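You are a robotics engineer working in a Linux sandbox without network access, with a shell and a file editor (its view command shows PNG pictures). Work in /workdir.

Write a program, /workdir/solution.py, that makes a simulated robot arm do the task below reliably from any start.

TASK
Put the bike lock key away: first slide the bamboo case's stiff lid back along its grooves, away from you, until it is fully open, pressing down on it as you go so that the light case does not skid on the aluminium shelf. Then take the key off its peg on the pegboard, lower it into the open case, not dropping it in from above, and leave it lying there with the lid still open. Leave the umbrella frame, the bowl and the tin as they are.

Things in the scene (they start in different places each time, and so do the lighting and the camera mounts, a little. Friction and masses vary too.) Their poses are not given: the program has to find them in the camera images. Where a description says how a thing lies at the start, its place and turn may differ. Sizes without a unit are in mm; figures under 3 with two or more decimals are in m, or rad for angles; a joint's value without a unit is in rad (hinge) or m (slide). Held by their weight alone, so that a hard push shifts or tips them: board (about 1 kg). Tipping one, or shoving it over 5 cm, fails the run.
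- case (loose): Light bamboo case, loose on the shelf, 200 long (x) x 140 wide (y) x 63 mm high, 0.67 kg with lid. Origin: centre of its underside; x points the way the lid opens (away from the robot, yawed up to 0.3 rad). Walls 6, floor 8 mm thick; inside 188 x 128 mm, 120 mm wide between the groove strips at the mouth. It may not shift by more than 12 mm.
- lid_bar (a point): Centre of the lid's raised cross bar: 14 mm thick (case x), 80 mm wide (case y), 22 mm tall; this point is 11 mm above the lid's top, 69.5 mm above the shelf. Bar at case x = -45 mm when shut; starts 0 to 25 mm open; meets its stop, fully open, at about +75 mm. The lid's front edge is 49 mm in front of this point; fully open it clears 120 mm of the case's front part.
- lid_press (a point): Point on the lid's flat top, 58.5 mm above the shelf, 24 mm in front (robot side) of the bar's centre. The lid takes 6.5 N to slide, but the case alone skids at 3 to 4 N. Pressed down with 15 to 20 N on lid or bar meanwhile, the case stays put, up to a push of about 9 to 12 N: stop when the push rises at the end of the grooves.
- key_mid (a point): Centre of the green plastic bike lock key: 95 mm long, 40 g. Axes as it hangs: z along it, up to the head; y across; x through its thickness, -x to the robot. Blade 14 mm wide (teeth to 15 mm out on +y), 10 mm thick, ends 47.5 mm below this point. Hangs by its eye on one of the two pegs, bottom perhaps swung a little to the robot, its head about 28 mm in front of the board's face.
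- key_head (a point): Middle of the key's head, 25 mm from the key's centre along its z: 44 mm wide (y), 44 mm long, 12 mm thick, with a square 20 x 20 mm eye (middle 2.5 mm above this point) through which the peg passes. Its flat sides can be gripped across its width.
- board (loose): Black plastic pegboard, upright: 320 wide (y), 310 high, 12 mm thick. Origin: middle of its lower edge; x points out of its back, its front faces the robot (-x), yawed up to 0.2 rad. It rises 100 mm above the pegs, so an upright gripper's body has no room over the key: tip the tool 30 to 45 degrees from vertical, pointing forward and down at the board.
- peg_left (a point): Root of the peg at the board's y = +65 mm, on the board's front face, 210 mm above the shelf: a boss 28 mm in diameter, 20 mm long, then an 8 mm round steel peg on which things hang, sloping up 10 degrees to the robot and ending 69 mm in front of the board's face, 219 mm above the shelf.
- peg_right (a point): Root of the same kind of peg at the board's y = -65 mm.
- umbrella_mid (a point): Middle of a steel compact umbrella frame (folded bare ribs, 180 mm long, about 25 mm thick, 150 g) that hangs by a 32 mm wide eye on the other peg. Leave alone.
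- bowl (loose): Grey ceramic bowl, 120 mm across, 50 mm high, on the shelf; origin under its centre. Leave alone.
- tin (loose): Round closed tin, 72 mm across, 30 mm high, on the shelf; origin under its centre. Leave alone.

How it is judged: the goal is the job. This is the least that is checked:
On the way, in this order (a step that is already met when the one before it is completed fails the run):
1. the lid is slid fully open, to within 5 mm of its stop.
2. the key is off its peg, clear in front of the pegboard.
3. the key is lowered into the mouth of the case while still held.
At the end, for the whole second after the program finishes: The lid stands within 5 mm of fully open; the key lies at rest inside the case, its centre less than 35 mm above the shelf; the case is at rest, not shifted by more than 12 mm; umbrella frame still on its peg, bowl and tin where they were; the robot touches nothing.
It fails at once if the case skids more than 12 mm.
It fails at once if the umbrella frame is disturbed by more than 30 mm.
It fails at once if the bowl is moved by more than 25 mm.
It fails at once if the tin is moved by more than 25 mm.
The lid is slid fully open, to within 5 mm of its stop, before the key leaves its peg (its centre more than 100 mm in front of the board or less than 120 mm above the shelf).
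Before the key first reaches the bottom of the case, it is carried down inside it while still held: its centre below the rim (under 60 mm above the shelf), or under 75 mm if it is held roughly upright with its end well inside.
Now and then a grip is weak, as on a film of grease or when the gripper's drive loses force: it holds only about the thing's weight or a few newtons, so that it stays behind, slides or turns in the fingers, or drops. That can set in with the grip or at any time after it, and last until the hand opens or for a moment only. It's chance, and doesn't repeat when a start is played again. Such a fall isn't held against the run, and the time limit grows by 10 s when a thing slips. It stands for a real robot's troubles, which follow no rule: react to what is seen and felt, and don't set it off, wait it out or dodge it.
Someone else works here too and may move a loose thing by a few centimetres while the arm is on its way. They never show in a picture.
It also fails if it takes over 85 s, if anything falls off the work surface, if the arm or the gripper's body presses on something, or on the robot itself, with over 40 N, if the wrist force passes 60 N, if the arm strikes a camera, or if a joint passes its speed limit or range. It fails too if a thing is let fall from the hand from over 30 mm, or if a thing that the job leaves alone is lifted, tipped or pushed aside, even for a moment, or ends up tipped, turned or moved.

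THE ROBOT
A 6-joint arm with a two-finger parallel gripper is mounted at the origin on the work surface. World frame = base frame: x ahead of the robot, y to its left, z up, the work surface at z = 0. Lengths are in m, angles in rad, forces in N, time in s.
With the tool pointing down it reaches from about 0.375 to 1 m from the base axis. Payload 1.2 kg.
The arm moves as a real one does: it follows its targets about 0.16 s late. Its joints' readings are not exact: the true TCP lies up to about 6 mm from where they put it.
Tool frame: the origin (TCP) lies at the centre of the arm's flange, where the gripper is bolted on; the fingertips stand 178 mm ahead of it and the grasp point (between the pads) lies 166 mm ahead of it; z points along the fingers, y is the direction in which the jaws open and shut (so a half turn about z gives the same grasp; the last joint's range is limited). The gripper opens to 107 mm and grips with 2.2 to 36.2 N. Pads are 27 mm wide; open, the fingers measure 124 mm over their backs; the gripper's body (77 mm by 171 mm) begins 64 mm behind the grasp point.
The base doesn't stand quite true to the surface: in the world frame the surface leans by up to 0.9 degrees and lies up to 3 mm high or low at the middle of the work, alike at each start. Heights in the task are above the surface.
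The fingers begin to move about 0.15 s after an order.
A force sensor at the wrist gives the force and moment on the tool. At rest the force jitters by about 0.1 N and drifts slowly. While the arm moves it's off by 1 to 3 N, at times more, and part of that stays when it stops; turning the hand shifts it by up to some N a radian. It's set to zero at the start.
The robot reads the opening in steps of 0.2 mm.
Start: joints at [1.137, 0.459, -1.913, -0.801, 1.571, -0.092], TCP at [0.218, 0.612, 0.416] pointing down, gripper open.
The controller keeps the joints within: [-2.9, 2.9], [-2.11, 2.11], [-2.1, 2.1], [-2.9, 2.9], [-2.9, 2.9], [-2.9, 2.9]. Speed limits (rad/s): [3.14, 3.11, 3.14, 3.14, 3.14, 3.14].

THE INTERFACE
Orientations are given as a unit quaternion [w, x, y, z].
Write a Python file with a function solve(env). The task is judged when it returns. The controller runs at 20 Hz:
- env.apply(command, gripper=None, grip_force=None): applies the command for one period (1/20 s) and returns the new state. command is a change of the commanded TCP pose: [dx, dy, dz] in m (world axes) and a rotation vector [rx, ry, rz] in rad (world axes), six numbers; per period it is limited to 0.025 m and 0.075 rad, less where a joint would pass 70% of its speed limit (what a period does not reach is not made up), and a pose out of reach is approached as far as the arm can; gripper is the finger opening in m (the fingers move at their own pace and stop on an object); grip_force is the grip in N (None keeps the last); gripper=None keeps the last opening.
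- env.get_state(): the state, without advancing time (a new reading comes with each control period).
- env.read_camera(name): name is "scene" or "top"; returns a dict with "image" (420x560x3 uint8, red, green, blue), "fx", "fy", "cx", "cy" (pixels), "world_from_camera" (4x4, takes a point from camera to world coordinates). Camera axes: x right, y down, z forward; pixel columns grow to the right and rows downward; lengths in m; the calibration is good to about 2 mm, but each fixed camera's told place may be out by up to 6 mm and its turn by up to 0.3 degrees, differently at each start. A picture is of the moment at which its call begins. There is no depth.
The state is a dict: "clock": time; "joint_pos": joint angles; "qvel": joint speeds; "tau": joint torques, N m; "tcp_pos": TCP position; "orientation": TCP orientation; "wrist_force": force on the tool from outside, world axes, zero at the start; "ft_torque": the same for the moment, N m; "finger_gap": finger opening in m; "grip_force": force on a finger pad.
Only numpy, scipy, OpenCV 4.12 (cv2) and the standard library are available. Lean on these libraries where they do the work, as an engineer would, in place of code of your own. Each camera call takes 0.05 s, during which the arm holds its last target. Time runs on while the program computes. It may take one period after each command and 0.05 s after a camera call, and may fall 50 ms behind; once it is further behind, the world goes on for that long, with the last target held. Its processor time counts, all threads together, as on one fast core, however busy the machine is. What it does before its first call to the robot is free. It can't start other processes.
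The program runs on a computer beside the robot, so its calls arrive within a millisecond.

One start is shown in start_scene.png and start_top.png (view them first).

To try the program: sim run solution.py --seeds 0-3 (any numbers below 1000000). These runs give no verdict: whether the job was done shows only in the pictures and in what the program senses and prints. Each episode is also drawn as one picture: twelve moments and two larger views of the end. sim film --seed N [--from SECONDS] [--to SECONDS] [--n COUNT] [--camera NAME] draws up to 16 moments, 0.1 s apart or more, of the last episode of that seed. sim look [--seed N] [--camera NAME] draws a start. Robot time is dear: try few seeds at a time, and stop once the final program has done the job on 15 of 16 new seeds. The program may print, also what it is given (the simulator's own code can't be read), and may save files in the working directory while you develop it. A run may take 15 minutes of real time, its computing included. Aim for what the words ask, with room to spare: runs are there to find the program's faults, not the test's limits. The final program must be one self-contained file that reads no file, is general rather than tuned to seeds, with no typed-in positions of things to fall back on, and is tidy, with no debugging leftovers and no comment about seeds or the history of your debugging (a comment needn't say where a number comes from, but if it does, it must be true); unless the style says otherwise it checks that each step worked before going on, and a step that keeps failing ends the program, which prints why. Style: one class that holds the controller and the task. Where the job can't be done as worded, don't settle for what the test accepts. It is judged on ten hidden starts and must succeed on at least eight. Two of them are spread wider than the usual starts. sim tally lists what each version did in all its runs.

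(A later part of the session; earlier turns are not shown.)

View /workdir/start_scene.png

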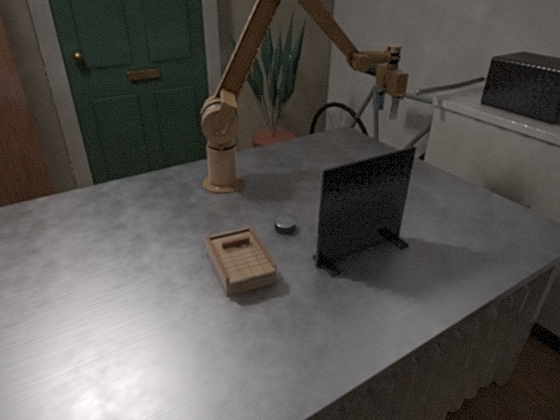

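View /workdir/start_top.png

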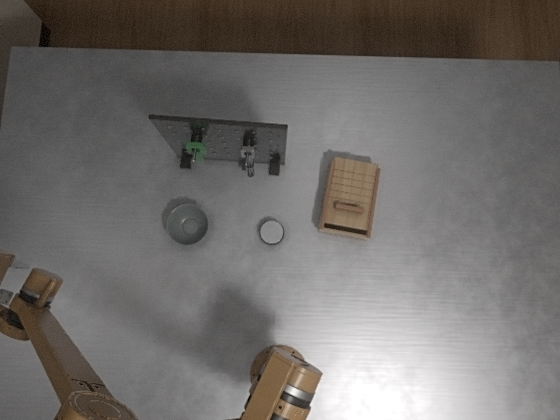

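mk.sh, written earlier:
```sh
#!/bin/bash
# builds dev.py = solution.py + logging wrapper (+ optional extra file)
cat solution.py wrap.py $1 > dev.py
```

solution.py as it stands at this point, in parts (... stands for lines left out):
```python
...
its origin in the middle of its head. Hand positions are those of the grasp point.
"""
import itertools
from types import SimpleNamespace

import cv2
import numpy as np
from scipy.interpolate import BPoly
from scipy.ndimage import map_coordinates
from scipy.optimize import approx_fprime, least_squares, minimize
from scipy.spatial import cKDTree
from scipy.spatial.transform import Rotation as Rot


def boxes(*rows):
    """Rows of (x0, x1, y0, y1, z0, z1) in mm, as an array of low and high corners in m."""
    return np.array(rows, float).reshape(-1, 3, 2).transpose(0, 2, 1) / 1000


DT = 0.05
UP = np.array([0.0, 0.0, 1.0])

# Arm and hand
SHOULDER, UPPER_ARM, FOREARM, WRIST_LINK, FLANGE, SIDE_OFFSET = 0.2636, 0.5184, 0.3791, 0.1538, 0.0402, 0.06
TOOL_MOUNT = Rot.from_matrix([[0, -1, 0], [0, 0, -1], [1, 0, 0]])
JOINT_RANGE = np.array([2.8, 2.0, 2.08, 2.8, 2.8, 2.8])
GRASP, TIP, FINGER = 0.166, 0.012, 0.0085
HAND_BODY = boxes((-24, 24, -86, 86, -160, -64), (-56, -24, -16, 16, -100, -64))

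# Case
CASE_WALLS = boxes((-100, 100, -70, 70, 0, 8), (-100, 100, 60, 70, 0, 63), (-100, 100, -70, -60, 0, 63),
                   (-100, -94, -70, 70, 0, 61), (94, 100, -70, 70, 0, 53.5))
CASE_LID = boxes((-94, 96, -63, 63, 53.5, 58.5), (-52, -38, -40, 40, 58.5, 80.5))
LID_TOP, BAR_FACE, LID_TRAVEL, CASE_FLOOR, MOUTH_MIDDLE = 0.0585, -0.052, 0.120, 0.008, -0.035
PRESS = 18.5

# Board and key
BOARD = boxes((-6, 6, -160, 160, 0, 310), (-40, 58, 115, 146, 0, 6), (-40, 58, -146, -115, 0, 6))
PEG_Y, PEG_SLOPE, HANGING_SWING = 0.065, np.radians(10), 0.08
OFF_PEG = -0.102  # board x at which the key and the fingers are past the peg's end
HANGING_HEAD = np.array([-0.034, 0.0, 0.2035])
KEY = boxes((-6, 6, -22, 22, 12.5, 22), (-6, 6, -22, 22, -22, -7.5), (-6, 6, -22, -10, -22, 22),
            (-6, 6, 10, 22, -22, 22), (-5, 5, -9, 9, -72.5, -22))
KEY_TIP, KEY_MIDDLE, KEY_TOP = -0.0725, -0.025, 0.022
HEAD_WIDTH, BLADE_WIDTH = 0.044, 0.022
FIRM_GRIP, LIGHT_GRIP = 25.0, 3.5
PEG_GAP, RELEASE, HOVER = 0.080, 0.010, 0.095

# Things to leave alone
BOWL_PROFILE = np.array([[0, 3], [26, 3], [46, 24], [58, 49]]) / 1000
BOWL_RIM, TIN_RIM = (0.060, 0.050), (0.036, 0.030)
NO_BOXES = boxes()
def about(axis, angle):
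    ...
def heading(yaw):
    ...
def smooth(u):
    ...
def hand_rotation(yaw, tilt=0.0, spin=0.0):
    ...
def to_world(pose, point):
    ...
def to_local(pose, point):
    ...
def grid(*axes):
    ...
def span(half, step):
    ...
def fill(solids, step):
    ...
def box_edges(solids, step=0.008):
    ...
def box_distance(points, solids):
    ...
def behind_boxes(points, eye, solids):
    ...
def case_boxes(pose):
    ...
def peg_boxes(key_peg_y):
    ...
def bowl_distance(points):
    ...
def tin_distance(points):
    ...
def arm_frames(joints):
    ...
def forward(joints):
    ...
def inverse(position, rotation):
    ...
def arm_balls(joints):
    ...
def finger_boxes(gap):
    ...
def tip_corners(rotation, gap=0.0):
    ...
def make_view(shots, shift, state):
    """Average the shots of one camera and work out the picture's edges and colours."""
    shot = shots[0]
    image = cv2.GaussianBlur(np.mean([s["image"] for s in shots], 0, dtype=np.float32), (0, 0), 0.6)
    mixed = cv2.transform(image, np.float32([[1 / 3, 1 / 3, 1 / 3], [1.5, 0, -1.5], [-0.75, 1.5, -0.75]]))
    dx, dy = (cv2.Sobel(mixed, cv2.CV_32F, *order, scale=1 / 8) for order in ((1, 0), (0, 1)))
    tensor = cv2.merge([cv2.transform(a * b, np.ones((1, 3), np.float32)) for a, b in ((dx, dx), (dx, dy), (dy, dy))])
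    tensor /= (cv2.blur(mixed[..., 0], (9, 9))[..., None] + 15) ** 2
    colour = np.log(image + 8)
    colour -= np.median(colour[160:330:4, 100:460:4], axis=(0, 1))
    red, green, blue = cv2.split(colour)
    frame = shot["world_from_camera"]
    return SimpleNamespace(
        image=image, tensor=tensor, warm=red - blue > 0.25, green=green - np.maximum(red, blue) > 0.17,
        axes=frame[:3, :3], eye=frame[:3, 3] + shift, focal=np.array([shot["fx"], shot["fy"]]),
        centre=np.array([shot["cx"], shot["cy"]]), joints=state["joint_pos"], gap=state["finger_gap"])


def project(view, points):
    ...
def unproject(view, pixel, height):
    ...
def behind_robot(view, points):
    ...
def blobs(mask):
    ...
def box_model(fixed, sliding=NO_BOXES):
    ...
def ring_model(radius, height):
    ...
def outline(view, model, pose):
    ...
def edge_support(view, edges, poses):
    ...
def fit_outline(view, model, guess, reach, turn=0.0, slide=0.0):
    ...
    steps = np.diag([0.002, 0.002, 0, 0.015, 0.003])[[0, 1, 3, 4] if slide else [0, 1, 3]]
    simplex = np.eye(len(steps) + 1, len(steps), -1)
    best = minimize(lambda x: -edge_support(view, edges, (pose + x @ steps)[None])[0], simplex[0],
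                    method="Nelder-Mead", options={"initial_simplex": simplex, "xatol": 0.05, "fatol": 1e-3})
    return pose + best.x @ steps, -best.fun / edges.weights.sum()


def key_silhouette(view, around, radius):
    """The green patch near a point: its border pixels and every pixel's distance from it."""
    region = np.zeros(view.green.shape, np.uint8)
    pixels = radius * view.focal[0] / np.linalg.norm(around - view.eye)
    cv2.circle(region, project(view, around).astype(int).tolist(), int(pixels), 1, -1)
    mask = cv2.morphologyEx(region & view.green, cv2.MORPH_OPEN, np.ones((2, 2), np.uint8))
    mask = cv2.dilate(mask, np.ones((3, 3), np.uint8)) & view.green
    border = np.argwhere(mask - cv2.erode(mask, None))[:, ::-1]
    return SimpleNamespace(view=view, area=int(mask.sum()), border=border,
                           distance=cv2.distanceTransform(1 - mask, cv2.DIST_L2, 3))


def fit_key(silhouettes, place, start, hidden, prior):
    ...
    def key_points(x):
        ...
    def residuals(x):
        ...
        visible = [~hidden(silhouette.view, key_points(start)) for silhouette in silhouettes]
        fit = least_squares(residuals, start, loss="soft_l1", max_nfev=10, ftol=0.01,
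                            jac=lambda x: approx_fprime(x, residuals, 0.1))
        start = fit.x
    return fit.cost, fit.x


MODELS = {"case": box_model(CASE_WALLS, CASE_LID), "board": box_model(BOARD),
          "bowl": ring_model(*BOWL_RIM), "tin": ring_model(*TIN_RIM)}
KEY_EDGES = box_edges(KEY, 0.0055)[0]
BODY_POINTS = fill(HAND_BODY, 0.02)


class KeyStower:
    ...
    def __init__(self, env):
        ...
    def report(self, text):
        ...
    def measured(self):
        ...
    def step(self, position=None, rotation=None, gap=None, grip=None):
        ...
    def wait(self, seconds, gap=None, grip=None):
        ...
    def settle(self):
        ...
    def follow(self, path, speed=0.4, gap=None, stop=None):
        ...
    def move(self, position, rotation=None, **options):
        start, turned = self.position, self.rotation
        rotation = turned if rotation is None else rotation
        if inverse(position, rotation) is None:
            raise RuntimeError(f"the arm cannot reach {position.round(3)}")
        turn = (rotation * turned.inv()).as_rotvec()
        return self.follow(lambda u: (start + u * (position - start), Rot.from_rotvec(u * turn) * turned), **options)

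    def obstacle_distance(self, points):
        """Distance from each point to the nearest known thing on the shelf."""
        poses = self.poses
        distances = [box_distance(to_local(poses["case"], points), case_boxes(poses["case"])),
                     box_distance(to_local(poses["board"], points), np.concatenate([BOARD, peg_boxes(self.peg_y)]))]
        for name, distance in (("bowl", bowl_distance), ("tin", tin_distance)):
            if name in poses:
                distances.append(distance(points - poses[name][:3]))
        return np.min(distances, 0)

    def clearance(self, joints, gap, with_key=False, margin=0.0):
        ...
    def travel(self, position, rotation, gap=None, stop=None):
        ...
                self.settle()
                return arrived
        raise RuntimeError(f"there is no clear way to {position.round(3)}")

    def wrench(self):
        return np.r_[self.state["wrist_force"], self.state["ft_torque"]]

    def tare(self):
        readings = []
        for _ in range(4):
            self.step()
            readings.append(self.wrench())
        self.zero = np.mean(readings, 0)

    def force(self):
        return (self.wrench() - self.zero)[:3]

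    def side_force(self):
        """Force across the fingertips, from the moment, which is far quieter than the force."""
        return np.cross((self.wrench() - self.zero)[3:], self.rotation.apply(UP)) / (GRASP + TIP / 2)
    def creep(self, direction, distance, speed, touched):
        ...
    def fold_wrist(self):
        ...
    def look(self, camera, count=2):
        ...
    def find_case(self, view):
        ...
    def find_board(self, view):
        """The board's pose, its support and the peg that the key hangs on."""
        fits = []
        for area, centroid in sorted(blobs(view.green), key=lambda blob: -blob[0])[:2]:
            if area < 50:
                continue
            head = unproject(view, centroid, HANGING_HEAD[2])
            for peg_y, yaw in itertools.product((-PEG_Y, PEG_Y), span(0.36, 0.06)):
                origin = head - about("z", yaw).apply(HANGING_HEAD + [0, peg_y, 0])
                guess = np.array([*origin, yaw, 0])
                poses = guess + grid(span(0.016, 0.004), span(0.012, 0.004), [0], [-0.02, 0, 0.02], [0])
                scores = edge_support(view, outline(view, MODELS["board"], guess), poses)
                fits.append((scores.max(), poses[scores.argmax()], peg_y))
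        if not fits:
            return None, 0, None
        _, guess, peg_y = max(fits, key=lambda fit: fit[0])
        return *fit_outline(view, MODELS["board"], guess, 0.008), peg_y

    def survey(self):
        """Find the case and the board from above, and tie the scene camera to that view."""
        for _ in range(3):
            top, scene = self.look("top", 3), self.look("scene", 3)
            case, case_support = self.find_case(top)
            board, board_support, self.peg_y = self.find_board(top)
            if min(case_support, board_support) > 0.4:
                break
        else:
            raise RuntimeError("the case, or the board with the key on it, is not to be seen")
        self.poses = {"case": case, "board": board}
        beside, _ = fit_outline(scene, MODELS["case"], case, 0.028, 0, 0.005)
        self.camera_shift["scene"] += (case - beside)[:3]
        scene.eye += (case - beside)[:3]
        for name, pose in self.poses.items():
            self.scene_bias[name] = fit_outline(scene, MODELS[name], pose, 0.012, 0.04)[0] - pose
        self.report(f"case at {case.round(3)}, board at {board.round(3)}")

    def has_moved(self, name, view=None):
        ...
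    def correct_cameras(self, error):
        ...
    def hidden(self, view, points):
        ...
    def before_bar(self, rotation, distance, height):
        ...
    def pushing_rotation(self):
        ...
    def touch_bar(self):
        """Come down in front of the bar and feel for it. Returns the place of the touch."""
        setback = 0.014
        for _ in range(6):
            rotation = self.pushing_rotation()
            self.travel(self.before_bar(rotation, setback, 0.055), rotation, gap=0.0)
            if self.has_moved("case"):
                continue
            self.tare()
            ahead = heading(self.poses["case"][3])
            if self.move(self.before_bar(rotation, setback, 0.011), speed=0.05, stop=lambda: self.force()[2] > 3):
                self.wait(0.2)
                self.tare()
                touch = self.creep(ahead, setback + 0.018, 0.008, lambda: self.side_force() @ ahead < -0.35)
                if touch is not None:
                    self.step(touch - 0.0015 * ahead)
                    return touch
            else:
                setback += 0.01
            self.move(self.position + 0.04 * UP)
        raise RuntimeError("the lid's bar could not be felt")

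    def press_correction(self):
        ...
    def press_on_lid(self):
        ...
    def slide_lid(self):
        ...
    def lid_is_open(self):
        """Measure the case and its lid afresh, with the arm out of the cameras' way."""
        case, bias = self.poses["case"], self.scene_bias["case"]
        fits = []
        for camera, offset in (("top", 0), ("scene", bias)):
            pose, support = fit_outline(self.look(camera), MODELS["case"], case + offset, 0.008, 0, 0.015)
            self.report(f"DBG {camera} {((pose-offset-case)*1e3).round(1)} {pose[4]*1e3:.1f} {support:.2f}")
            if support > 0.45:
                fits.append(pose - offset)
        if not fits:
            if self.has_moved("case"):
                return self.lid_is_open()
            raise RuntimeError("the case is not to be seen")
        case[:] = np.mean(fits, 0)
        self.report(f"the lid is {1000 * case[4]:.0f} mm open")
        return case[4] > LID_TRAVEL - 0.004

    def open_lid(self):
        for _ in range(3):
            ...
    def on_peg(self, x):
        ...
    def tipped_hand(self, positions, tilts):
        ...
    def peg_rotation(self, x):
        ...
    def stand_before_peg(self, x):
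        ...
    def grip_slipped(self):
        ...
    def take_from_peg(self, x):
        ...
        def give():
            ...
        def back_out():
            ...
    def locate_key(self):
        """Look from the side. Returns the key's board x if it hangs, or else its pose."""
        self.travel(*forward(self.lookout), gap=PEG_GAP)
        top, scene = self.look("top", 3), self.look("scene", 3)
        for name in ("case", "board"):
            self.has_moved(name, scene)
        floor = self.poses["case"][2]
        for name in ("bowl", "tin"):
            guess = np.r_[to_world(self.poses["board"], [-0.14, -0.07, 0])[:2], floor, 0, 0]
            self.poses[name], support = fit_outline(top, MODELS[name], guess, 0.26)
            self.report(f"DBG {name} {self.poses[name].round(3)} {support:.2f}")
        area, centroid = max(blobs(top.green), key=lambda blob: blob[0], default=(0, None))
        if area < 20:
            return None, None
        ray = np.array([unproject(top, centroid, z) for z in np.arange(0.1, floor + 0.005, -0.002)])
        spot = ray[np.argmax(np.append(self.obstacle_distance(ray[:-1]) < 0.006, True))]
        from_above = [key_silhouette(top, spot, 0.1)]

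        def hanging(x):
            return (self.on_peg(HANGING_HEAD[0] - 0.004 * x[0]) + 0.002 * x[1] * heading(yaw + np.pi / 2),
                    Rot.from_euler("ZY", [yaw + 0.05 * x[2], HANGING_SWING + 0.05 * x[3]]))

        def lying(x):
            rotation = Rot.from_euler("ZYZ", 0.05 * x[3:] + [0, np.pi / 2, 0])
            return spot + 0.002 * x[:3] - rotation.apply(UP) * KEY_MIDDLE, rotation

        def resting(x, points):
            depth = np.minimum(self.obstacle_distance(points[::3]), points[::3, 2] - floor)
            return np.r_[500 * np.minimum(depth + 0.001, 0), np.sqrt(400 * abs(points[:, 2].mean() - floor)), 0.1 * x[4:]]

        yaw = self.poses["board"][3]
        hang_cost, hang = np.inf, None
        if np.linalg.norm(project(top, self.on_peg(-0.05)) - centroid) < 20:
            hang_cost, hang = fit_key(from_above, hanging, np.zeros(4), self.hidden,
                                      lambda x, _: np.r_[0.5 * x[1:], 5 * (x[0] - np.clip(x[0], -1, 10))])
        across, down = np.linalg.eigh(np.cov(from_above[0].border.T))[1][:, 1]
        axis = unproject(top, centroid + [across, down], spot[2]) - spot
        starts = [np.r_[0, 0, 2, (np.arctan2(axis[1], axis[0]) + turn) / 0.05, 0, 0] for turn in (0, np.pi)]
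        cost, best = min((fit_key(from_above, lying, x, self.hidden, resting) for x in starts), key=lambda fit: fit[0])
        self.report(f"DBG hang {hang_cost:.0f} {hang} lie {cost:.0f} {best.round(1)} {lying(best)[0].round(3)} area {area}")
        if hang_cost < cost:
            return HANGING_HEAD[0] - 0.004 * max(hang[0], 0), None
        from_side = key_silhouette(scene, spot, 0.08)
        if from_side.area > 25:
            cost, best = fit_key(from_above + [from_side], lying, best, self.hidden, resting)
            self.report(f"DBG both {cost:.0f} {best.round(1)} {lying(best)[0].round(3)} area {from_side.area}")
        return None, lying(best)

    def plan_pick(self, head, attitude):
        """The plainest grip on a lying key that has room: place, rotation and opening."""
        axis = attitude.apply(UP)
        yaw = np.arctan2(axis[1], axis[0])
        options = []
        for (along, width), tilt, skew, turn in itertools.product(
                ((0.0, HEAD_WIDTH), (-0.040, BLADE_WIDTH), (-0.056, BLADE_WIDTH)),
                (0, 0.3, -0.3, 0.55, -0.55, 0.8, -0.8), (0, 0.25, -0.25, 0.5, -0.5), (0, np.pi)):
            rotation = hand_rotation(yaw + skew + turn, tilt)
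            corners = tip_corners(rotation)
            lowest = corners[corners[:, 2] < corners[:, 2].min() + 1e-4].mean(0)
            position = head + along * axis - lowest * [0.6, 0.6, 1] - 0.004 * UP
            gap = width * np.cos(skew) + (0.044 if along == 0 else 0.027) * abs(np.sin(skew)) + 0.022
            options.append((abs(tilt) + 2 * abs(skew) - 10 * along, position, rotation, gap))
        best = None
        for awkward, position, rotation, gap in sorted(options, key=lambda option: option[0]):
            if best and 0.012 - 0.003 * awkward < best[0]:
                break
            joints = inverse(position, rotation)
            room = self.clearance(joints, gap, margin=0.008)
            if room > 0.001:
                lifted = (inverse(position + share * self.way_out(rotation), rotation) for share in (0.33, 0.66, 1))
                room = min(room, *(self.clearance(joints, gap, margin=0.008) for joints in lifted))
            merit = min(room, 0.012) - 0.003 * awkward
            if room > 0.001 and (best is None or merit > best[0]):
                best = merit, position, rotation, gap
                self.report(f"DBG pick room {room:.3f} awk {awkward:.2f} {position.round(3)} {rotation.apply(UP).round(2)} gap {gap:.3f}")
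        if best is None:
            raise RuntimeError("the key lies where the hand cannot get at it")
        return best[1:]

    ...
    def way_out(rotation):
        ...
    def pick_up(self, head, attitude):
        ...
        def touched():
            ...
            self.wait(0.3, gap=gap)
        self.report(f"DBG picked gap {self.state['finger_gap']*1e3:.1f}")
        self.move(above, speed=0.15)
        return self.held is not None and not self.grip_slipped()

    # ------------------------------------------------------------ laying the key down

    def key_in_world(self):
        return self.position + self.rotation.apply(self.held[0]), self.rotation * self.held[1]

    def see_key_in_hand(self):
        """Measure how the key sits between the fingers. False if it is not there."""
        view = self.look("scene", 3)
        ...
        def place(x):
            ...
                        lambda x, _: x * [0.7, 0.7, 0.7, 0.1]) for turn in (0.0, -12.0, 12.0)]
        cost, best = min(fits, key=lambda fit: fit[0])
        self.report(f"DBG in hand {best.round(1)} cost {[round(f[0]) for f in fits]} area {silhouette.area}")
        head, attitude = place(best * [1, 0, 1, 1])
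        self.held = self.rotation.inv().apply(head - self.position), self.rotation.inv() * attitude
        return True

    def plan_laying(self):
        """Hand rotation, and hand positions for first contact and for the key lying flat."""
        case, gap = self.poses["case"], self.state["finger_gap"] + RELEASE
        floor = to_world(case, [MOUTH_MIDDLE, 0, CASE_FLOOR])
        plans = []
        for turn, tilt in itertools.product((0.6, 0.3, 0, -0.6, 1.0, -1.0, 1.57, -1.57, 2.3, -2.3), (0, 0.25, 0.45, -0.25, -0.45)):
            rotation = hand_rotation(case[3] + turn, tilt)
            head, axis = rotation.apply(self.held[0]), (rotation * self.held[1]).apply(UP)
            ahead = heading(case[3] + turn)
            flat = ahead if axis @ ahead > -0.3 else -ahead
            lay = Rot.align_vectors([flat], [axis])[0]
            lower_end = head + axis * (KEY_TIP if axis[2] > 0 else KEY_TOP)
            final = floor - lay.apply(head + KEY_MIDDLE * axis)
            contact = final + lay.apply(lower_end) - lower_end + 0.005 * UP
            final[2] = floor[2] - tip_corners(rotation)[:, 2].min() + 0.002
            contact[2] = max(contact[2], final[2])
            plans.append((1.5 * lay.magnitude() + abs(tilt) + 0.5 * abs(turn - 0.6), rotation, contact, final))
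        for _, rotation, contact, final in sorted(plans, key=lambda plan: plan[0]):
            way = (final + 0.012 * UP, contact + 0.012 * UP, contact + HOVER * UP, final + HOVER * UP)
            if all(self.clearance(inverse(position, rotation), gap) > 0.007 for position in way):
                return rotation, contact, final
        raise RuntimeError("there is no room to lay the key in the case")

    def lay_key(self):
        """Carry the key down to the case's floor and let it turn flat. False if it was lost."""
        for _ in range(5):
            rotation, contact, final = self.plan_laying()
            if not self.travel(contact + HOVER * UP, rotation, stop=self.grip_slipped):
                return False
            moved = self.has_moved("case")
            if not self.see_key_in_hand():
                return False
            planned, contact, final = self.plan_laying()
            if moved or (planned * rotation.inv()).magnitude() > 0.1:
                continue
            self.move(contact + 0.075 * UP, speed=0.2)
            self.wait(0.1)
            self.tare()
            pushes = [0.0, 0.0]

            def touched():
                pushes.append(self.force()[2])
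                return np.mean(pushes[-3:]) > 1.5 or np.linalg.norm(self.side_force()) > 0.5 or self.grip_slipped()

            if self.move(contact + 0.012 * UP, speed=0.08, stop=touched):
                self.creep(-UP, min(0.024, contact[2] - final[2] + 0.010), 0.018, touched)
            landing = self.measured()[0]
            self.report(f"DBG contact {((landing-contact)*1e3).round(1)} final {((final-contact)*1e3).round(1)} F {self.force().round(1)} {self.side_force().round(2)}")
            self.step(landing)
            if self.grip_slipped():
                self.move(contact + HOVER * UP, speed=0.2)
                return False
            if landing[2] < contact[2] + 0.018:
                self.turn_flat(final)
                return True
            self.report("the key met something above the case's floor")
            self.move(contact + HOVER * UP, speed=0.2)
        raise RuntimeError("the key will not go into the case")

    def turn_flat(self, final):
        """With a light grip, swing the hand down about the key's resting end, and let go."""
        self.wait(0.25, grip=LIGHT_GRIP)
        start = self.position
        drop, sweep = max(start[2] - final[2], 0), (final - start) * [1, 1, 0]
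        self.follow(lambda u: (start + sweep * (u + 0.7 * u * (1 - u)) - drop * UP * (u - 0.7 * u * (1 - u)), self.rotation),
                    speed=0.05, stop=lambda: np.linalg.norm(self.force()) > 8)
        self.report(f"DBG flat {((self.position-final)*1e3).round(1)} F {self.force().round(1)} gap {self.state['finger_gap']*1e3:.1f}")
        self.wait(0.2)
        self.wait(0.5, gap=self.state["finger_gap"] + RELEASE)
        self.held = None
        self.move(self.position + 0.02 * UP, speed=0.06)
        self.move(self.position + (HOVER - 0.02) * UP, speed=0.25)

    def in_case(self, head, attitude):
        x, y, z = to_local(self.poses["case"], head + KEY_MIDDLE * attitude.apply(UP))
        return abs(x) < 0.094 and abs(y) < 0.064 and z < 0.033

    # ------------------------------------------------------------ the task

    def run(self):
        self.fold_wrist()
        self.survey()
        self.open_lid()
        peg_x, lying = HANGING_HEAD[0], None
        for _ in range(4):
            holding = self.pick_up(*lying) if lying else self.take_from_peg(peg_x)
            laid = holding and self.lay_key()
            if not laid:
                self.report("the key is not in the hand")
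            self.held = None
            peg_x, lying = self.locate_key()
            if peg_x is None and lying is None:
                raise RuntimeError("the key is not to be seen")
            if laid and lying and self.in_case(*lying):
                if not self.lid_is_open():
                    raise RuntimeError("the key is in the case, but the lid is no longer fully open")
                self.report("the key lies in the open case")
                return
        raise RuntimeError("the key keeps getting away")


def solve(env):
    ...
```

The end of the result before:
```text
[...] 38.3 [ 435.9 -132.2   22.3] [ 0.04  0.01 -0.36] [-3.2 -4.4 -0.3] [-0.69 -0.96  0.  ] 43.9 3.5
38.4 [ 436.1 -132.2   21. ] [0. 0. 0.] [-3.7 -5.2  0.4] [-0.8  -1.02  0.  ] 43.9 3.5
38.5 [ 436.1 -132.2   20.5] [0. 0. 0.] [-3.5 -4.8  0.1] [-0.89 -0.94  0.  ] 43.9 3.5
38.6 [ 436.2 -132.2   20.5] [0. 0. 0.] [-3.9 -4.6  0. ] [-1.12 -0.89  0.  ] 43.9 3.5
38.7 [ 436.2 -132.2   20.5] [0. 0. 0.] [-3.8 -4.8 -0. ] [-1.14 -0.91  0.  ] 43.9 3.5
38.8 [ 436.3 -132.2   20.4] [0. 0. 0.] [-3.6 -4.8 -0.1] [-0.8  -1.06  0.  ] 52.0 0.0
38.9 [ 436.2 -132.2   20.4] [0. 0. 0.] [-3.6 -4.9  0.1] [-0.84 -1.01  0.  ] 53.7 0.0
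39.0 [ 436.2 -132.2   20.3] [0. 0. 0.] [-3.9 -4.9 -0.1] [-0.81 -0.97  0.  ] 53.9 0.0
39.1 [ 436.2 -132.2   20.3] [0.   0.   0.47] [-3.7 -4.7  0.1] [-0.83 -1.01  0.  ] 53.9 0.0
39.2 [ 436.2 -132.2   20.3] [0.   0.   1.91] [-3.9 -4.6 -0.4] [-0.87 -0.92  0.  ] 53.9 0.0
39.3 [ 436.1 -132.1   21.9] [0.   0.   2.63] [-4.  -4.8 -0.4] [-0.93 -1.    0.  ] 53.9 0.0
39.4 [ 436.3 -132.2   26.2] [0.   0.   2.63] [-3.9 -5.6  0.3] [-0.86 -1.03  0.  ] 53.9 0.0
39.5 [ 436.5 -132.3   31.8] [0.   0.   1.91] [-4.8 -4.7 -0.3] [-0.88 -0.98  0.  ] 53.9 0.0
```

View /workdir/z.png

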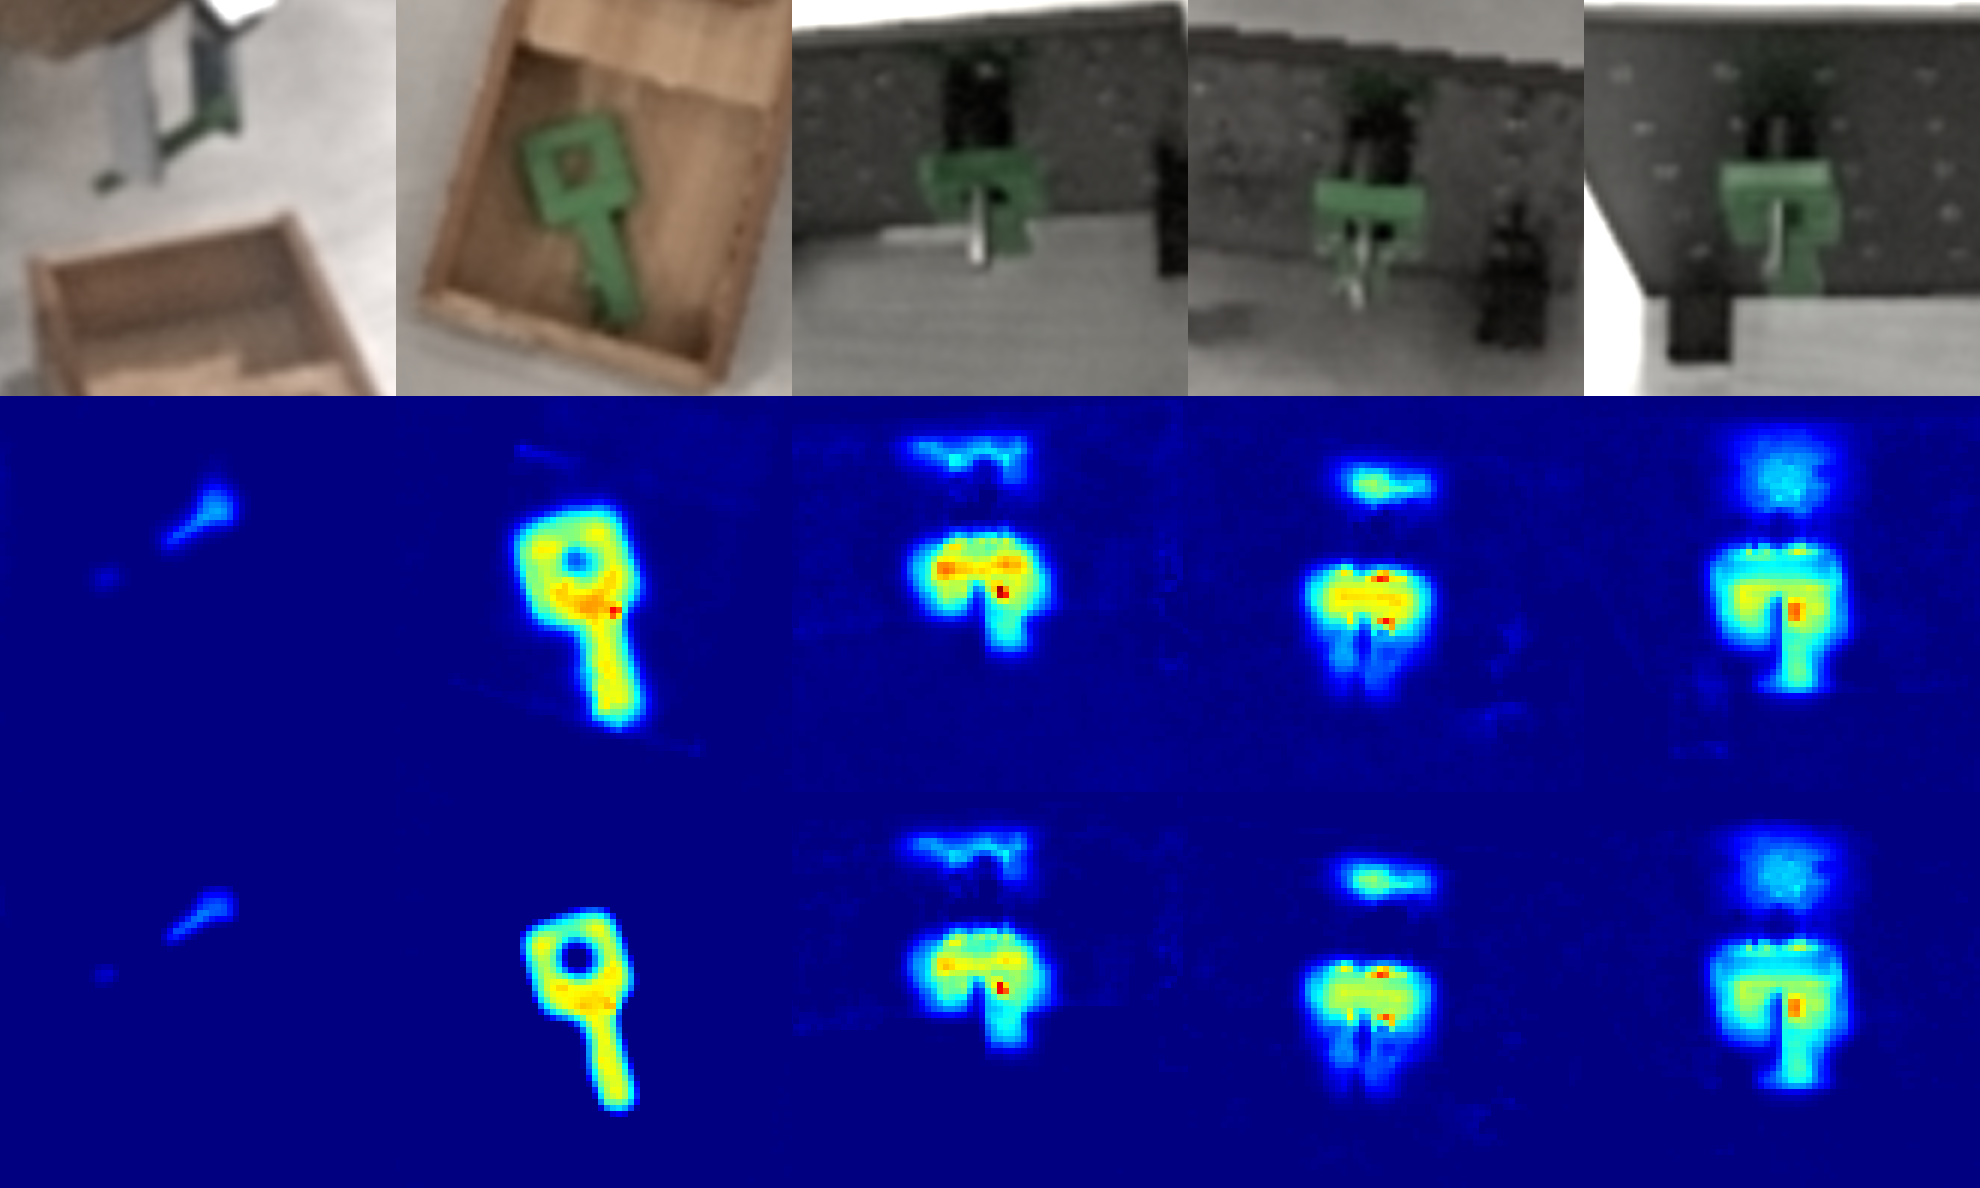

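```bash
cd /workdir; python3 - <<'E'
s=open('solution.py').read()
def rep(a,b):
    global s
    assert a in s,a
    s=s.replace(a,b)
def between(a,b,t):
    global s
    i=s.index(a);j=s.index(b,i);s=s[:i]+t+s[j:]
rep("""        image=image, tensor=tensor, warm=red - blue > 0.25, green=green - np.maximum(red, blue) > 0.17,
""","""        image=image, tensor=tensor, warm=red - blue > 0.25, green=(green - (red + blue) / 2) * (green > red),
""")
between("def key_silhouette","MODELS = {",'''def key_silhouette(view):
    """The greenest patch: its centroid, its border pixels and every pixel's distance from it."""
    green = cv2.blur(view.green, (7, 7))
    row, column = np.unravel_index(green.argmax(), green.shape)
    if green[row, column] < 0.1:
        return None
    near = cv2.circle(np.zeros(green.shape, np.uint8), (int(column), int(row)), 45, 1, -1)
    mask = near & (view.green > 0.48 * green[row, column])
    _, labels, stats, centroids = cv2.connectedComponentsWithStats(mask)
    largest = 1 + stats[1:, cv2.CC_STAT_AREA].argmax()
    mask = (labels == largest).astype(np.uint8)
    return SimpleNamespace(view=view, centroid=centroids[largest],
                           border=np.argwhere(mask - cv2.erode(mask, None))[:, ::-1],
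                           distance=cv2.distanceTransform(1 - mask, cv2.DIST_L2, 3))


def fit_key(silhouette, place, start, hidden, prior):
    """Fit place(x) -> (position, rotation) to the key's silhouette. Returns the misfit and x."""
    def key_points(x):
        position, rotation = place(x)
        return rotation.apply(KEY_EDGES) + position

    def misfits(points):
        pixels = project(silhouette.view, points)
        outside = map_coordinates(silhouette.distance, pixels[seen].T[::-1], order=1, mode="nearest")
        return np.r_[cKDTree(pixels).query(silhouette.border)[0], 0.6 * outside]

    def residuals(x):
        points = key_points(x)
        return np.r_[prior(x, points), misfits(points)]

    for _ in range(2):
        seen = ~hidden(silhouette.view, key_points(start))
        start = least_squares(residuals, start, jac=lambda x: approx_fprime(x, residuals, 0.1),
                              loss="soft_l1", max_nfev=15, ftol=0.005).x
    return np.mean(misfits(key_points(start)) ** 2), start


''')
between("        fits = []\n        for area, centroid in sorted(blobs(view.green)","        _, guess, peg_y",'''        key = key_silhouette(view)
        if key is None:
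            return None, 0, None
        head, fits = unproject(view, key.centroid, HANGING_HEAD[2]), []
        for peg_y, yaw in itertools.product((-PEG_Y, PEG_Y), span(0.36, 0.06)):
            guess = np.r_[head - about("z", yaw).apply(HANGING_HEAD + [0, peg_y, 0]), yaw, 0]
            poses = guess + grid(span(0.016, 0.004), span(0.012, 0.004), [0], [-0.02, 0, 0.02], [0])
            scores = edge_support(view, outline(view, MODELS["board"], guess), poses)
            fits.append((scores.max(), poses[scores.argmax()], peg_y))
''')
between("        area, centroid = max(blobs(top.green)","    def plan_pick",'''        key = key_silhouette(top)
        if key is None:
            raise RuntimeError("the key is not to be seen")
        hanging_misfit, peg_x = self.fit_hanging(key)
        lying_misfit, lying = self.fit_lying(key)
        self.report(f"DBG hang {hanging_misfit:.2f} {peg_x} lie {lying_misfit:.2f} {lying[0].round(3)} {lying[1].as_euler('ZYZ').round(2)}")
        return (peg_x, None) if hanging_misfit < lying_misfit else (None, lying)

    def fit_hanging(self, key):
        yaw = self.poses["board"][3]
        if np.linalg.norm(project(key.view, self.on_peg(-0.05)) - key.centroid) > 20:
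            return np.inf, None

        def place(x):
            return (self.on_peg(HANGING_HEAD[0] - 0.004 * x[0]) + 0.002 * x[1] * heading(yaw + np.pi / 2),
                    Rot.from_euler("ZY", [yaw + 0.05 * x[2], HANGING_SWING + 0.05 * x[3]]))

        def on_the_peg(x, _):
            return np.r_[5 * (x[0] - np.clip(x[0], -1, 10)), 0.5 * x[1:]]

        misfit, best = fit_key(key, place, np.zeros(4), self.hidden, on_the_peg)
        return misfit, HANGING_HEAD[0] - 0.004 * max(best[0], 0)

    def fit_lying(self, key):
        floor = self.poses["case"][2]

        def room(points):
            return np.minimum(self.obstacle_distance(points, pegs=False), points[:, 2] - floor)

        def place(x):
            rotation = Rot.from_euler("ZYZ", 0.05 * x[3:] + [0, np.pi / 2, 0])
            middle = unproject(key.view, key.centroid + x[:2], floor + 0.002 * x[2])
            return middle - rotation.apply(UP) * KEY_CENTROID, rotation

        def resting(x, points):
            return np.r_[2000 * np.minimum(room(points[::3]) + 0.001, 0), 3 * x[2], 0.3 * x[4:]]

        def lowered(yaw):
            """Start from where the key, let down flat from above, first touches something."""
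            for height in np.arange(45.0, 2, -1.5):
                x = np.array([0, 0, height, yaw / 0.05, 0, 0])
                position, rotation = place(x)
                if np.mean(room(rotation.apply(KEY_EDGES[::3]) + position) < 0.002) > 0.15:
                    break
            return x

        direction = np.linalg.eigh(np.cov(key.border.T))[1][:, 1]
        axis = unproject(key.view, key.centroid + direction, 0) - unproject(key.view, key.centroid, 0)
        yaw = np.arctan2(axis[1], axis[0])
        misfit, best = min((fit_key(key, place, lowered(yaw + turn), self.hidden, resting) for turn in (0, np.pi)),
                           key=lambda fit: fit[0])
        return misfit, place(best)

''')
rep("""        top, scene = self.look("top", 3), self.look("scene", 3)
        for name in ("case", "board"):""","""        top, scene = self.look("top", 3), self.look("scene")
        for name in ("case", "board"):""")
rep("KEY_TIP, KEY_MIDDLE, KEY_TOP = -0.0725, -0.025, 0.022","KEY_TIP, KEY_MIDDLE, KEY_CENTROID, KEY_TOP = -0.0725, -0.025, -0.018, 0.022")
rep("def obstacle_distance(self, points):","def obstacle_distance(self, points, pegs=True):")
rep("""        distances = [box_distance(to_local(poses["case"], points), case_boxes(poses["case"])),
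                     box_distance(to_local(poses["board"], points), np.concatenate([BOARD, peg_boxes(self.peg_y)]))]
""","""        board = np.concatenate([BOARD, peg_boxes(self.peg_y)]) if pegs else BOARD
        distances = [box_distance(to_local(poses["case"], points), case_boxes(poses["case"])),
                     box_distance(to_local(poses["board"], points), board)]
""")
rep("MOUTH_MIDDLE = 0.0585, -0.052, 0.120, 0.008, -0.035","KEY_PLACE = 0.0585, -0.052, 0.120, 0.008, -0.030")
between("    def key_in_world","    def in_case",'''    def plan_laying(self):
        """Choose the hand's rotation, and its way from the key's first contact to lying flat."""
        case, gap = self.poses["case"], self.state["finger_gap"] + RELEASE
        floor = to_world(case, [KEY_PLACE, 0, CASE_FLOOR])
        plans = []
        for turn, tilt in itertools.product((0, 0.5, -0.5, 1.0, -1.0, 1.57, -1.57, 2.3, -2.3),
                                            (0, 0.25, -0.25, 0.45, -0.45)):
            rotation, ahead = hand_rotation(case[3] + turn, tilt), heading(case[3] + turn)
            head, axis = rotation.apply(self.held[0]), (rotation * self.held[1]).apply(UP)
            flat = Rot.align_vectors([ahead if axis @ ahead > -0.3 else -ahead], [axis])[0]
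            low_end = head + axis * (KEY_TIP if axis[2] > 0 else KEY_TOP)
            pivot = floor + flat.apply(low_end - head - KEY_MIDDLE * axis) + 0.004 * UP
            way = pivot - Rot.from_rotvec(np.outer(np.linspace(0, 1, 12), flat.as_rotvec())).apply(low_end)
            lowest = floor[2] - tip_corners(rotation)[:, 2].min() + 0.002
            way[:, 2] = np.maximum(way[:, 2], lowest)
            plans.append((1.2 * flat.magnitude() + 1.5 * abs(tilt) + 0.5 * abs(turn), rotation, way, lowest))
        for _, rotation, way, lowest in sorted(plans, key=lambda plan: plan[0]):
            checked = way[[-1, 6, 0, 0, -1]] + np.outer([0.012, 0.012, 0.012, HOVER, HOVER], UP)
            if all(self.clearance(inverse(position, rotation), gap) > 0.007 for position in checked):
                return rotation, way, lowest
        raise RuntimeError("there is no room to lay the key in the case")

    def feel_key_in_hand(self, surface):
        """The key's end presses on a surface at this height: find it from the force and moment."""
        for _ in range(20):
            if 4 < self.force()[2] < 9:
                break
            self.step(self.position + UP * np.clip(0.00005 * (self.force()[2] - 6), -0.0003, 0.0003))
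        self.wait(0.15)
        wrench = self.mean_wrench() - self.zero
        if wrench[2] < 2:
            return
        jaws = self.rotation.apply([0, 1, 0])
        ahead = np.cross(jaws, UP)
        depth = surface + 0.003 - self.state["tcp_pos"][2]
        reach = (depth * wrench[:3] @ ahead - wrench[3:] @ jaws) / wrench[2]
        end = self.state["tcp_pos"] + reach * ahead + depth * UP - self.measured()[0]
        axis = -end / np.linalg.norm(end)
        self.report(f"DBG felt end {(end*1e3).round(1)} w {wrench.round(2)}")
        back = self.rotation.inv()
        self.held = back.apply(end - KEY_TIP * axis), back * Rot.align_vectors([axis, jaws], [UP, [0, 1, 0]])[0]

    def lay_key(self):
        """Carry the key down to the case's floor and lay it flat. False if it was lost on the way."""
        for _ in range(5):
            rotation, way, lowest = self.plan_laying()
            if not self.travel(way[0] + HOVER * UP, rotation, stop=self.grip_slipped):
                return False
            if self.has_moved("case"):
                continue
            self.tare()
            pushes = [0.0, 0.0]

            def touched():
                pushes.append(self.force()[2])
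                return np.mean(pushes[-3:]) > 1.8 or np.linalg.norm(self.side_force()) > 0.6 or self.grip_slipped()

            if self.move(way[0] + 0.010 * UP, speed=0.07, stop=touched):
                self.creep(-UP, self.position[2] - lowest - 0.003, 0.018, touched)
            landing = self.measured()[0]
            early = landing[2] - way[0, 2]
            self.report(f"DBG contact early {early*1e3:.1f} final {((way[-1]-way[0])*1e3).round(1)} F {self.force().round(1)} {self.side_force().round(2)}")
            self.step(landing)
            if early < 0.009 and not self.grip_slipped():
                self.turn_flat(way, lowest)
                return True
            if not self.grip_slipped():
                self.report("the key has shifted in the fingers")
                self.feel_key_in_hand(self.poses["case"][2] + (CASE_FLOOR if early < 0.042 else CASE_RIM))
            self.move(way[0] + HOVER * UP, speed=0.2)
            if self.grip_slipped():
                return False
        raise RuntimeError("the key will not go into the case")

    def turn_flat(self, way, lowest):
        """With a light grip, swing the hand down about the key's resting end, and let go."""
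        self.wait(0.25, grip=LIGHT_GRIP)
        shares = np.linspace(0, 1, len(way))
        way = way + np.outer(1 - shares, self.position - way[0]) + np.outer(shares ** 2, (lowest - way[-1, 2]) * UP)
        way[:, 2] = np.clip(way[:, 2], min(lowest, way[0, 2]), way[0, 2])
        arc = make_interp_spline(shares, way, k=1)
        self.follow(lambda u: (arc(u), self.rotation), speed=0.05, stop=lambda: np.linalg.norm(self.force()) > 8)
        self.report(f"DBG flat {((self.position-way[-1])*1e3).round(1)} F {self.force().round(1)} gap {self.state['finger_gap']*1e3:.1f}")
        self.wait(0.2)
        self.wait(0.5, gap=self.state["finger_gap"] + RELEASE)
        self.held = None
        self.move(self.position + 0.02 * UP, speed=0.06)
        self.move(self.position + (HOVER - 0.01) * UP, speed=0.25)

''')
rep("import BPoly","import BPoly, make_interp_spline")
rep("PRESS = 18.5","CASE_RIM, PRESS = 0.061, 18.5")
between("    def tare(self)","    def force(self)",'''    def mean_wrench(self):
        readings = []
        for _ in range(4):
            self.step()
            readings.append(self.wrench())
        return np.mean(readings, 0)

    def tare(self):
        self.zero = self.mean_wrench()

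''')
rep('''            if peg_x is None and lying is None:
                raise RuntimeError("the key is not to be seen")
''','')
rep('''                    self.step(touch - 0.0015 * ahead)
                    return touch
''','''                    self.step(touch - 0.0015 * ahead)
                    self.wait(0.15)
                    if not self.has_moved("case"):
                        return touch
''')
between('''        case, bias = self.poses["case"], self.scene_bias''','''        case[:] = np.mean''','''        self.has_moved("case")
        case, fits = self.poses["case"], []
        for camera, bias in (("top", 0), ("scene", self.scene_bias["case"])):
            pose, support = fit_outline(self.look(camera), MODELS["case"], case + bias, 0.008, 0, 0.015)
            self.report(f"DBG {camera} {((pose-bias-case)*1e3).round(1)} {pose[4]*1e3:.1f} {support:.2f}")
            if support > 0.45:
                fits.append(pose - bias)
        if not fits:
            raise RuntimeError("the case is not to be seen")
''')
open('solution.py','w').write(s)
E
./mk.sh; sim run dev.py --seeds 1-4
```

```text
seed 1: ran (48.81 s, 1.86 s of it while the program computed)
  peaks (forces smoothed over 0.04 s; joint_speed as a share of its limit): {'wrist_N': 22.86, 'joint_speed': 0.41}
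  printed:
      5.0 s  case at [ 0.46  -0.256  0.     0.271  0.007], board at [0.554 0.183 0.    0.006 0.   ]
     10.1 s  DBG case [ 0.2 -0.1  0.   1.4  0. ] 0.69 0.69
     14.8 s  DBG case [-0.8  0.3  0.   1.1  0. ] 0.69 0.69
     16.2 s  DBG touch error 3.8 -1.4 tilt [ 0. -0. -1.]
     22.0 s  DBG slid 110.5 of 113.1 push [7.7 7.7 7.7 7.8 7.7 7.7 7.6 7.7] 9.8 F [-8.2 -2.7 17.4]
     25.9 s  DBG case [  2.5   1.    0.  -15.8   0. ] 0.68 0.68
     25.9 s  DBG top [ 0.6 -0.1  0.   3.2  2.6] 120.0 0.63
     25.9 s  DBG scene [  1.5   0.9   0.  -16.4   1.7] 119.1 0.68
     25.9 s  the lid is 120 mm open
     25.9 s  DBG board [-1.4  1.3  0.  -3.   0. ] 0.75 0.75
     29.8 s  DBG close 48.9 [-0.03 -1.41 -0.03] 0.0 0.7
     29.8 s  DBG close 47.6 [-0.57 -3.83 -0.5 ] -0.8 1.8
     29.9 s  DBG close 46.2 [-0.53 -4.19 -0.47] -1.8 1.9
     29.9 s  DBG close 44.9 [ 0.88 -4.48  0.71] -2.8 2.0
     30.0 s  DBG close 43.9 [ 1.31 -2.94  1.09] -3.8 8.0
     30.0 s  DBG close 43.9 [ 0.87 -0.62  0.73] -4.8 8.0
     30.1 s  DBG close 43.9 [0.47 1.34 0.4 ] -5.2 8.0
     30.1 s  DBG close 43.9 [0.21 0.58 0.18] -4.4 8.0
     30.5 s  DBG width 43.9 side [-0.01  0.18 -0.01] F [ 0.1  0.9 -0.2] grip 25.0
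     32.6 s  DBG off peg, peak 0.39
     35.5 s  DBG case [  0.2   0.4   0.  -12.6   0. ] 0.67 0.67
     38.6 s  DBG contact early -2.4 final [ 23.5   6.4 -44.2] F [3.2 0.1 5.3] [ 1.85 -0.53  0.  ]
     40.6 s  DBG flat [0. 0. 0.] F [-0.  -0.3  0.1] gap 43.9
     46.4 s  DBG case [-0.3  0.4  0.  -8.2  0. ] 0.68 0.68
     46.4 s  DBG board [-0.4 -0.9  0.   4.5  0. ] 0.75 0.75
     46.4 s  DBG bowl [ 0.424  0.231 -0.001  0.05   0.   ] 0.61
     46.4 s  DBG tin [ 0.408 -0.006 -0.001  0.025  0.   ] 0.69
     46.4 s  DBG hang inf None lie 0.24 [ 0.458 -0.25   0.012] [0.22 1.58 0.01]
     46.4 s  DBG case [ -0.7   0.6   0.  -11.4   0. ] 0.68 0.68
     46.4 s  DBG top [-0.5 -0.5  0.  10.1 -0.3] 119.3 0.63
     46.4 s  DBG scene [-0.3  0.4  0.  -6.9  0.1] 119.7 0.68
     46.4 s  the lid is 120 mm open
     46.4 s  the key lies in the open case
    log 5
seed 2: ran (47.66 s, 1.76 s of it while the program computed)
  peaks (forces smoothed over 0.04 s; joint_speed as a share of its limit): {'wrist_N': 23.71, 'joint_speed': 0.37}
  printed:
      5.0 s  case at [ 0.452 -0.208  0.    -0.241  0.013], board at [ 0.55   0.119  0.    -0.09   0.   ]
     11.3 s  DBG case [0.1 0.2 0.  1.6 0. ] 0.67 0.67
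     14.3 s  DBG case [ 0.6 -0.6  0.   0.8  0. ] 0.65 0.65
     15.7 s  DBG touch error -10.0 -1.4 tilt [ 0. -0. -1.]
     21.2 s  DBG slid 103.9 of 107.0 push [7.7 7.7 7.7 7.8 7.8 7.8 7.7 7.7] 9.9 F [-8.5  2.1 17.8]
     25.5 s  DBG case [ 4.4 -0.6  0.   6.5  0. ] 0.66 0.66
     25.5 s  DBG top [-2.9  1.3  0.  -1.6  4. ] 120.8 0.66
     25.5 s  DBG scene [ 2.9 -0.7  0.  11.2 -0.2] 116.7 0.66
     25.5 s  the lid is 119 mm open
     25.5 s  DBG board [-0.2 -0.3  0.   4.5  0. ] 0.66 0.66
     29.9 s  DBG width 43.9 side [0.12 0.06 0.1 ] F [0.1 0.2 0.4] grip 25.0
     32.1 s  DBG off peg, peak 0.46
     34.1 s  DBG case [ 2.9 -0.6  0.   3.3  0. ] 0.66 0.66
     37.2 s  DBG contact early -2.5 final [ 23.7  -5.7 -44.2] F [ 2.2 -0.8  4.5] [ 1.95 -0.96  0.  ]
     39.2 s  DBG flat [0. 0. 0.] F [-0.6 -0.2  0.8] gap 43.9
     45.4 s  DBG case [ 2.7 -0.3  0.   1.   0. ] 0.68 0.68
     45.4 s  DBG board [-0.9  0.7  0.  -0.2  0. ] 0.66 0.66
     45.4 s  DBG bowl [ 0.377  0.219 -0.001  0.043  0.   ] 0.75
     45.4 s  DBG tin [ 0.389 -0.008 -0.001  0.027  0.   ] 0.65
     45.4 s  DBG hang inf None lie 0.24 [ 0.436 -0.206  0.012] [-0.28  1.58  0.01]
     45.4 s  DBG case [ 2.7 -0.5  0.   3.9  0. ] 0.68 0.68
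     45.4 s  DBG top [ -2.5   1.3   0.  -12.1   1.9] 120.7 0.68
     45.4 s  DBG scene [ 3.9 -1.5  0.   4.8 -2.3] 116.5 0.68
     45.4 s  the lid is 119 mm open
     45.4 s  the key lies in the open case
    log 4
seed 3: ran (48.74 s, 1.94 s of it while the program computed)
  peaks (forces smoothed over 0.04 s; joint_speed as a share of its limit): {'wrist_N': 22.91, 'joint_speed': 0.37}
  printed:
      5.0 s  case at [ 0.408 -0.314  0.     0.05   0.006], board at [0.504 0.281 0.    0.102 0.   ]
      9.9 s  DBG case [-0.   0.3  0.   0.4  0. ] 0.60 0.60
     13.5 s  DBG case [ 1.1 -0.9  0.   3.9  0. ] 0.58 0.58
     14.8 s  DBG touch error -6.2 -0.8 tilt [-0. -0. -1.]
     21.1 s  DBG slid 116.0 of 114.4 push [7.7 7.7 7.8 7.7 7.7 7.6 7.6 7.7 7.7] 9.9 F [-8.2 -0.2 17.9]
     25.2 s  DBG case [  4.5  -0.2   0.  -12.3   0. ] 0.62 0.62
     25.2 s  DBG top [ 0.2  0.2  0.   0.3 -0.7] 121.0 0.68
     25.2 s  DBG scene [ -0.2  -0.2   0.  -14.    5. ] 126.6 0.63
     25.2 s  the lid is 124 mm open
     25.2 s  DBG board [ 0.3  0.1  0.  -3.6  0. ] 0.54 0.54
     29.8 s  DBG width 43.9 side [-0.    0.29  0.02] F [-0.4  0.2  0.6] grip 25.0
     31.9 s  DBG off peg, peak 0.41
     35.0 s  DBG case [ 3.1  0.1  0.  -9.8  0. ] 0.63 0.63
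     38.1 s  DBG contact early -2.5 final [ 24.3   1.1 -44.2] F [ 1.3 -0.3  2.1] [ 0.91 -0.42  0.  ]
     40.1 s  DBG flat [0. 0. 0.] F [ 0.1 -0.1  0.4] gap 43.9
     46.3 s  DBG case [  2.8   0.1   0.  -11.6   0. ] 0.63 0.63
     46.3 s  DBG board [ 1.  -0.5  0.  -2.   0. ] 0.54 0.54
     46.3 s  DBG bowl [ 0.322  0.209 -0.001 -0.012  0.   ] 0.64
     46.3 s  DBG tin [ 0.422  0.008 -0.001 -0.011  0.   ] 0.63
     46.3 s  DBG hang inf None lie 0.24 [ 0.394 -0.323  0.013] [0.   1.58 0.01]
     46.3 s  DBG case [  2.8  -0.    0.  -11.7   0. ] 0.63 0.63
     46.3 s  DBG top [ 0.4  0.5  0.   8.2 -3.1] 120.6 0.68
     46.3 s  DBG scene [-0.6 -0.2  0.  -6.9  3.6] 127.3 0.64
     46.3 s  the lid is 124 mm open
     46.3 s  the key lies in the open case
    log 2
seed 4: ran (49.34 s, 1.94 s of it while the program computed)
  peaks (forces smoothed over 0.04 s; joint_speed as a share of its limit): {'wrist_N': 23.06, 'joint_speed': 0.37}
  printed:
      5.0 s  case at [ 0.593 -0.261  0.    -0.249  0.012], board at [0.613 0.291 0.    0.136 0.   ]
      9.9 s  DBG case [-0.5  0.1  0.   1.3  0. ] 0.66 0.66
     14.6 s  DBG case [ 0.3 -0.2  0.  -0.8  0. ] 0.64 0.64
     16.1 s  DBG touch error 3.5 -3.1 tilt [ 0.14 -0.04 -0.99]
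     21.7 s  DBG slid 103.9 of 108.3 push [5.1 5.2 5.2 5.2 5.2 5.  5.2] 7.1 F [-8.3  2.3 18.6]
     26.1 s  DBG case [ 2.2 -0.6  0.   6.3  0. ] 0.65 0.65
     26.1 s  DBG top [-0.9  0.6  0.  -8.1  1. ] 116.7 0.66
     26.1 s  DBG scene [-3.1  0.3  0.   9.5  7.4] 123.0 0.67
     26.1 s  the lid is 120 mm open
     26.1 s  DBG board [-2.1  1.5  0.  -5.4  0. ] 0.58 0.58
     30.7 s  DBG width 43.9 side [-0.06  0.03 -0.05] F [ 0.2  0.1 -0.4] grip 25.0
     32.8 s  DBG off peg, peak 0.40
     35.9 s  DBG case [ 1.5 -0.5  0.  -0.3  0. ] 0.66 0.66
     39.2 s  DBG contact early -5.1 final [ 23.6  -6.  -44.2] F [ 1.4 -0.5  4.3] [ 1.31 -0.74  0.  ]
     41.2 s  DBG flat [0. 0. 0.] F [-1.  -0.   0.3] gap 43.9
     47.0 s  DBG case [ 0.8 -0.6  0.   7.7  0. ] 0.67 0.67
     47.0 s  DBG board [-1.2  1.2  0.   5.2  0. ] 0.59 0.59
     47.0 s  DBG bowl [ 0.413  0.253 -0.003 -0.002  0.   ] 0.56
     47.0 s  DBG tin [ 0.44   0.05  -0.003  0.003  0.   ] 0.72
     47.0 s  DBG hang inf None lie 0.26 [ 0.59  -0.259  0.01 ] [-0.25  1.58  0.  ]
     47.0 s  DBG case [ 1.  -0.3  0.   5.7  0. ] 0.67 0.67
     47.0 s  DBG top [ 1.   0.   0.  -7.  -3.5] 116.3 0.66
     47.0 s  DBG scene [-2.4  0.7  0.   9.   2.7] 122.6 0.68
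     47.0 s  the lid is 119 mm open
     47.0 s  the key lies in the open case
    log 3
seed 1 drawn, picture: /workdir/pics/film_20_1.png
seed 2 drawn, picture: /workdir/pics/film_20_2.png
seed 3 drawn, picture: /workdir/pics/film_20_3.png
seed 4 drawn, picture: /workdir/pics/film_20_4.png
4 run
```

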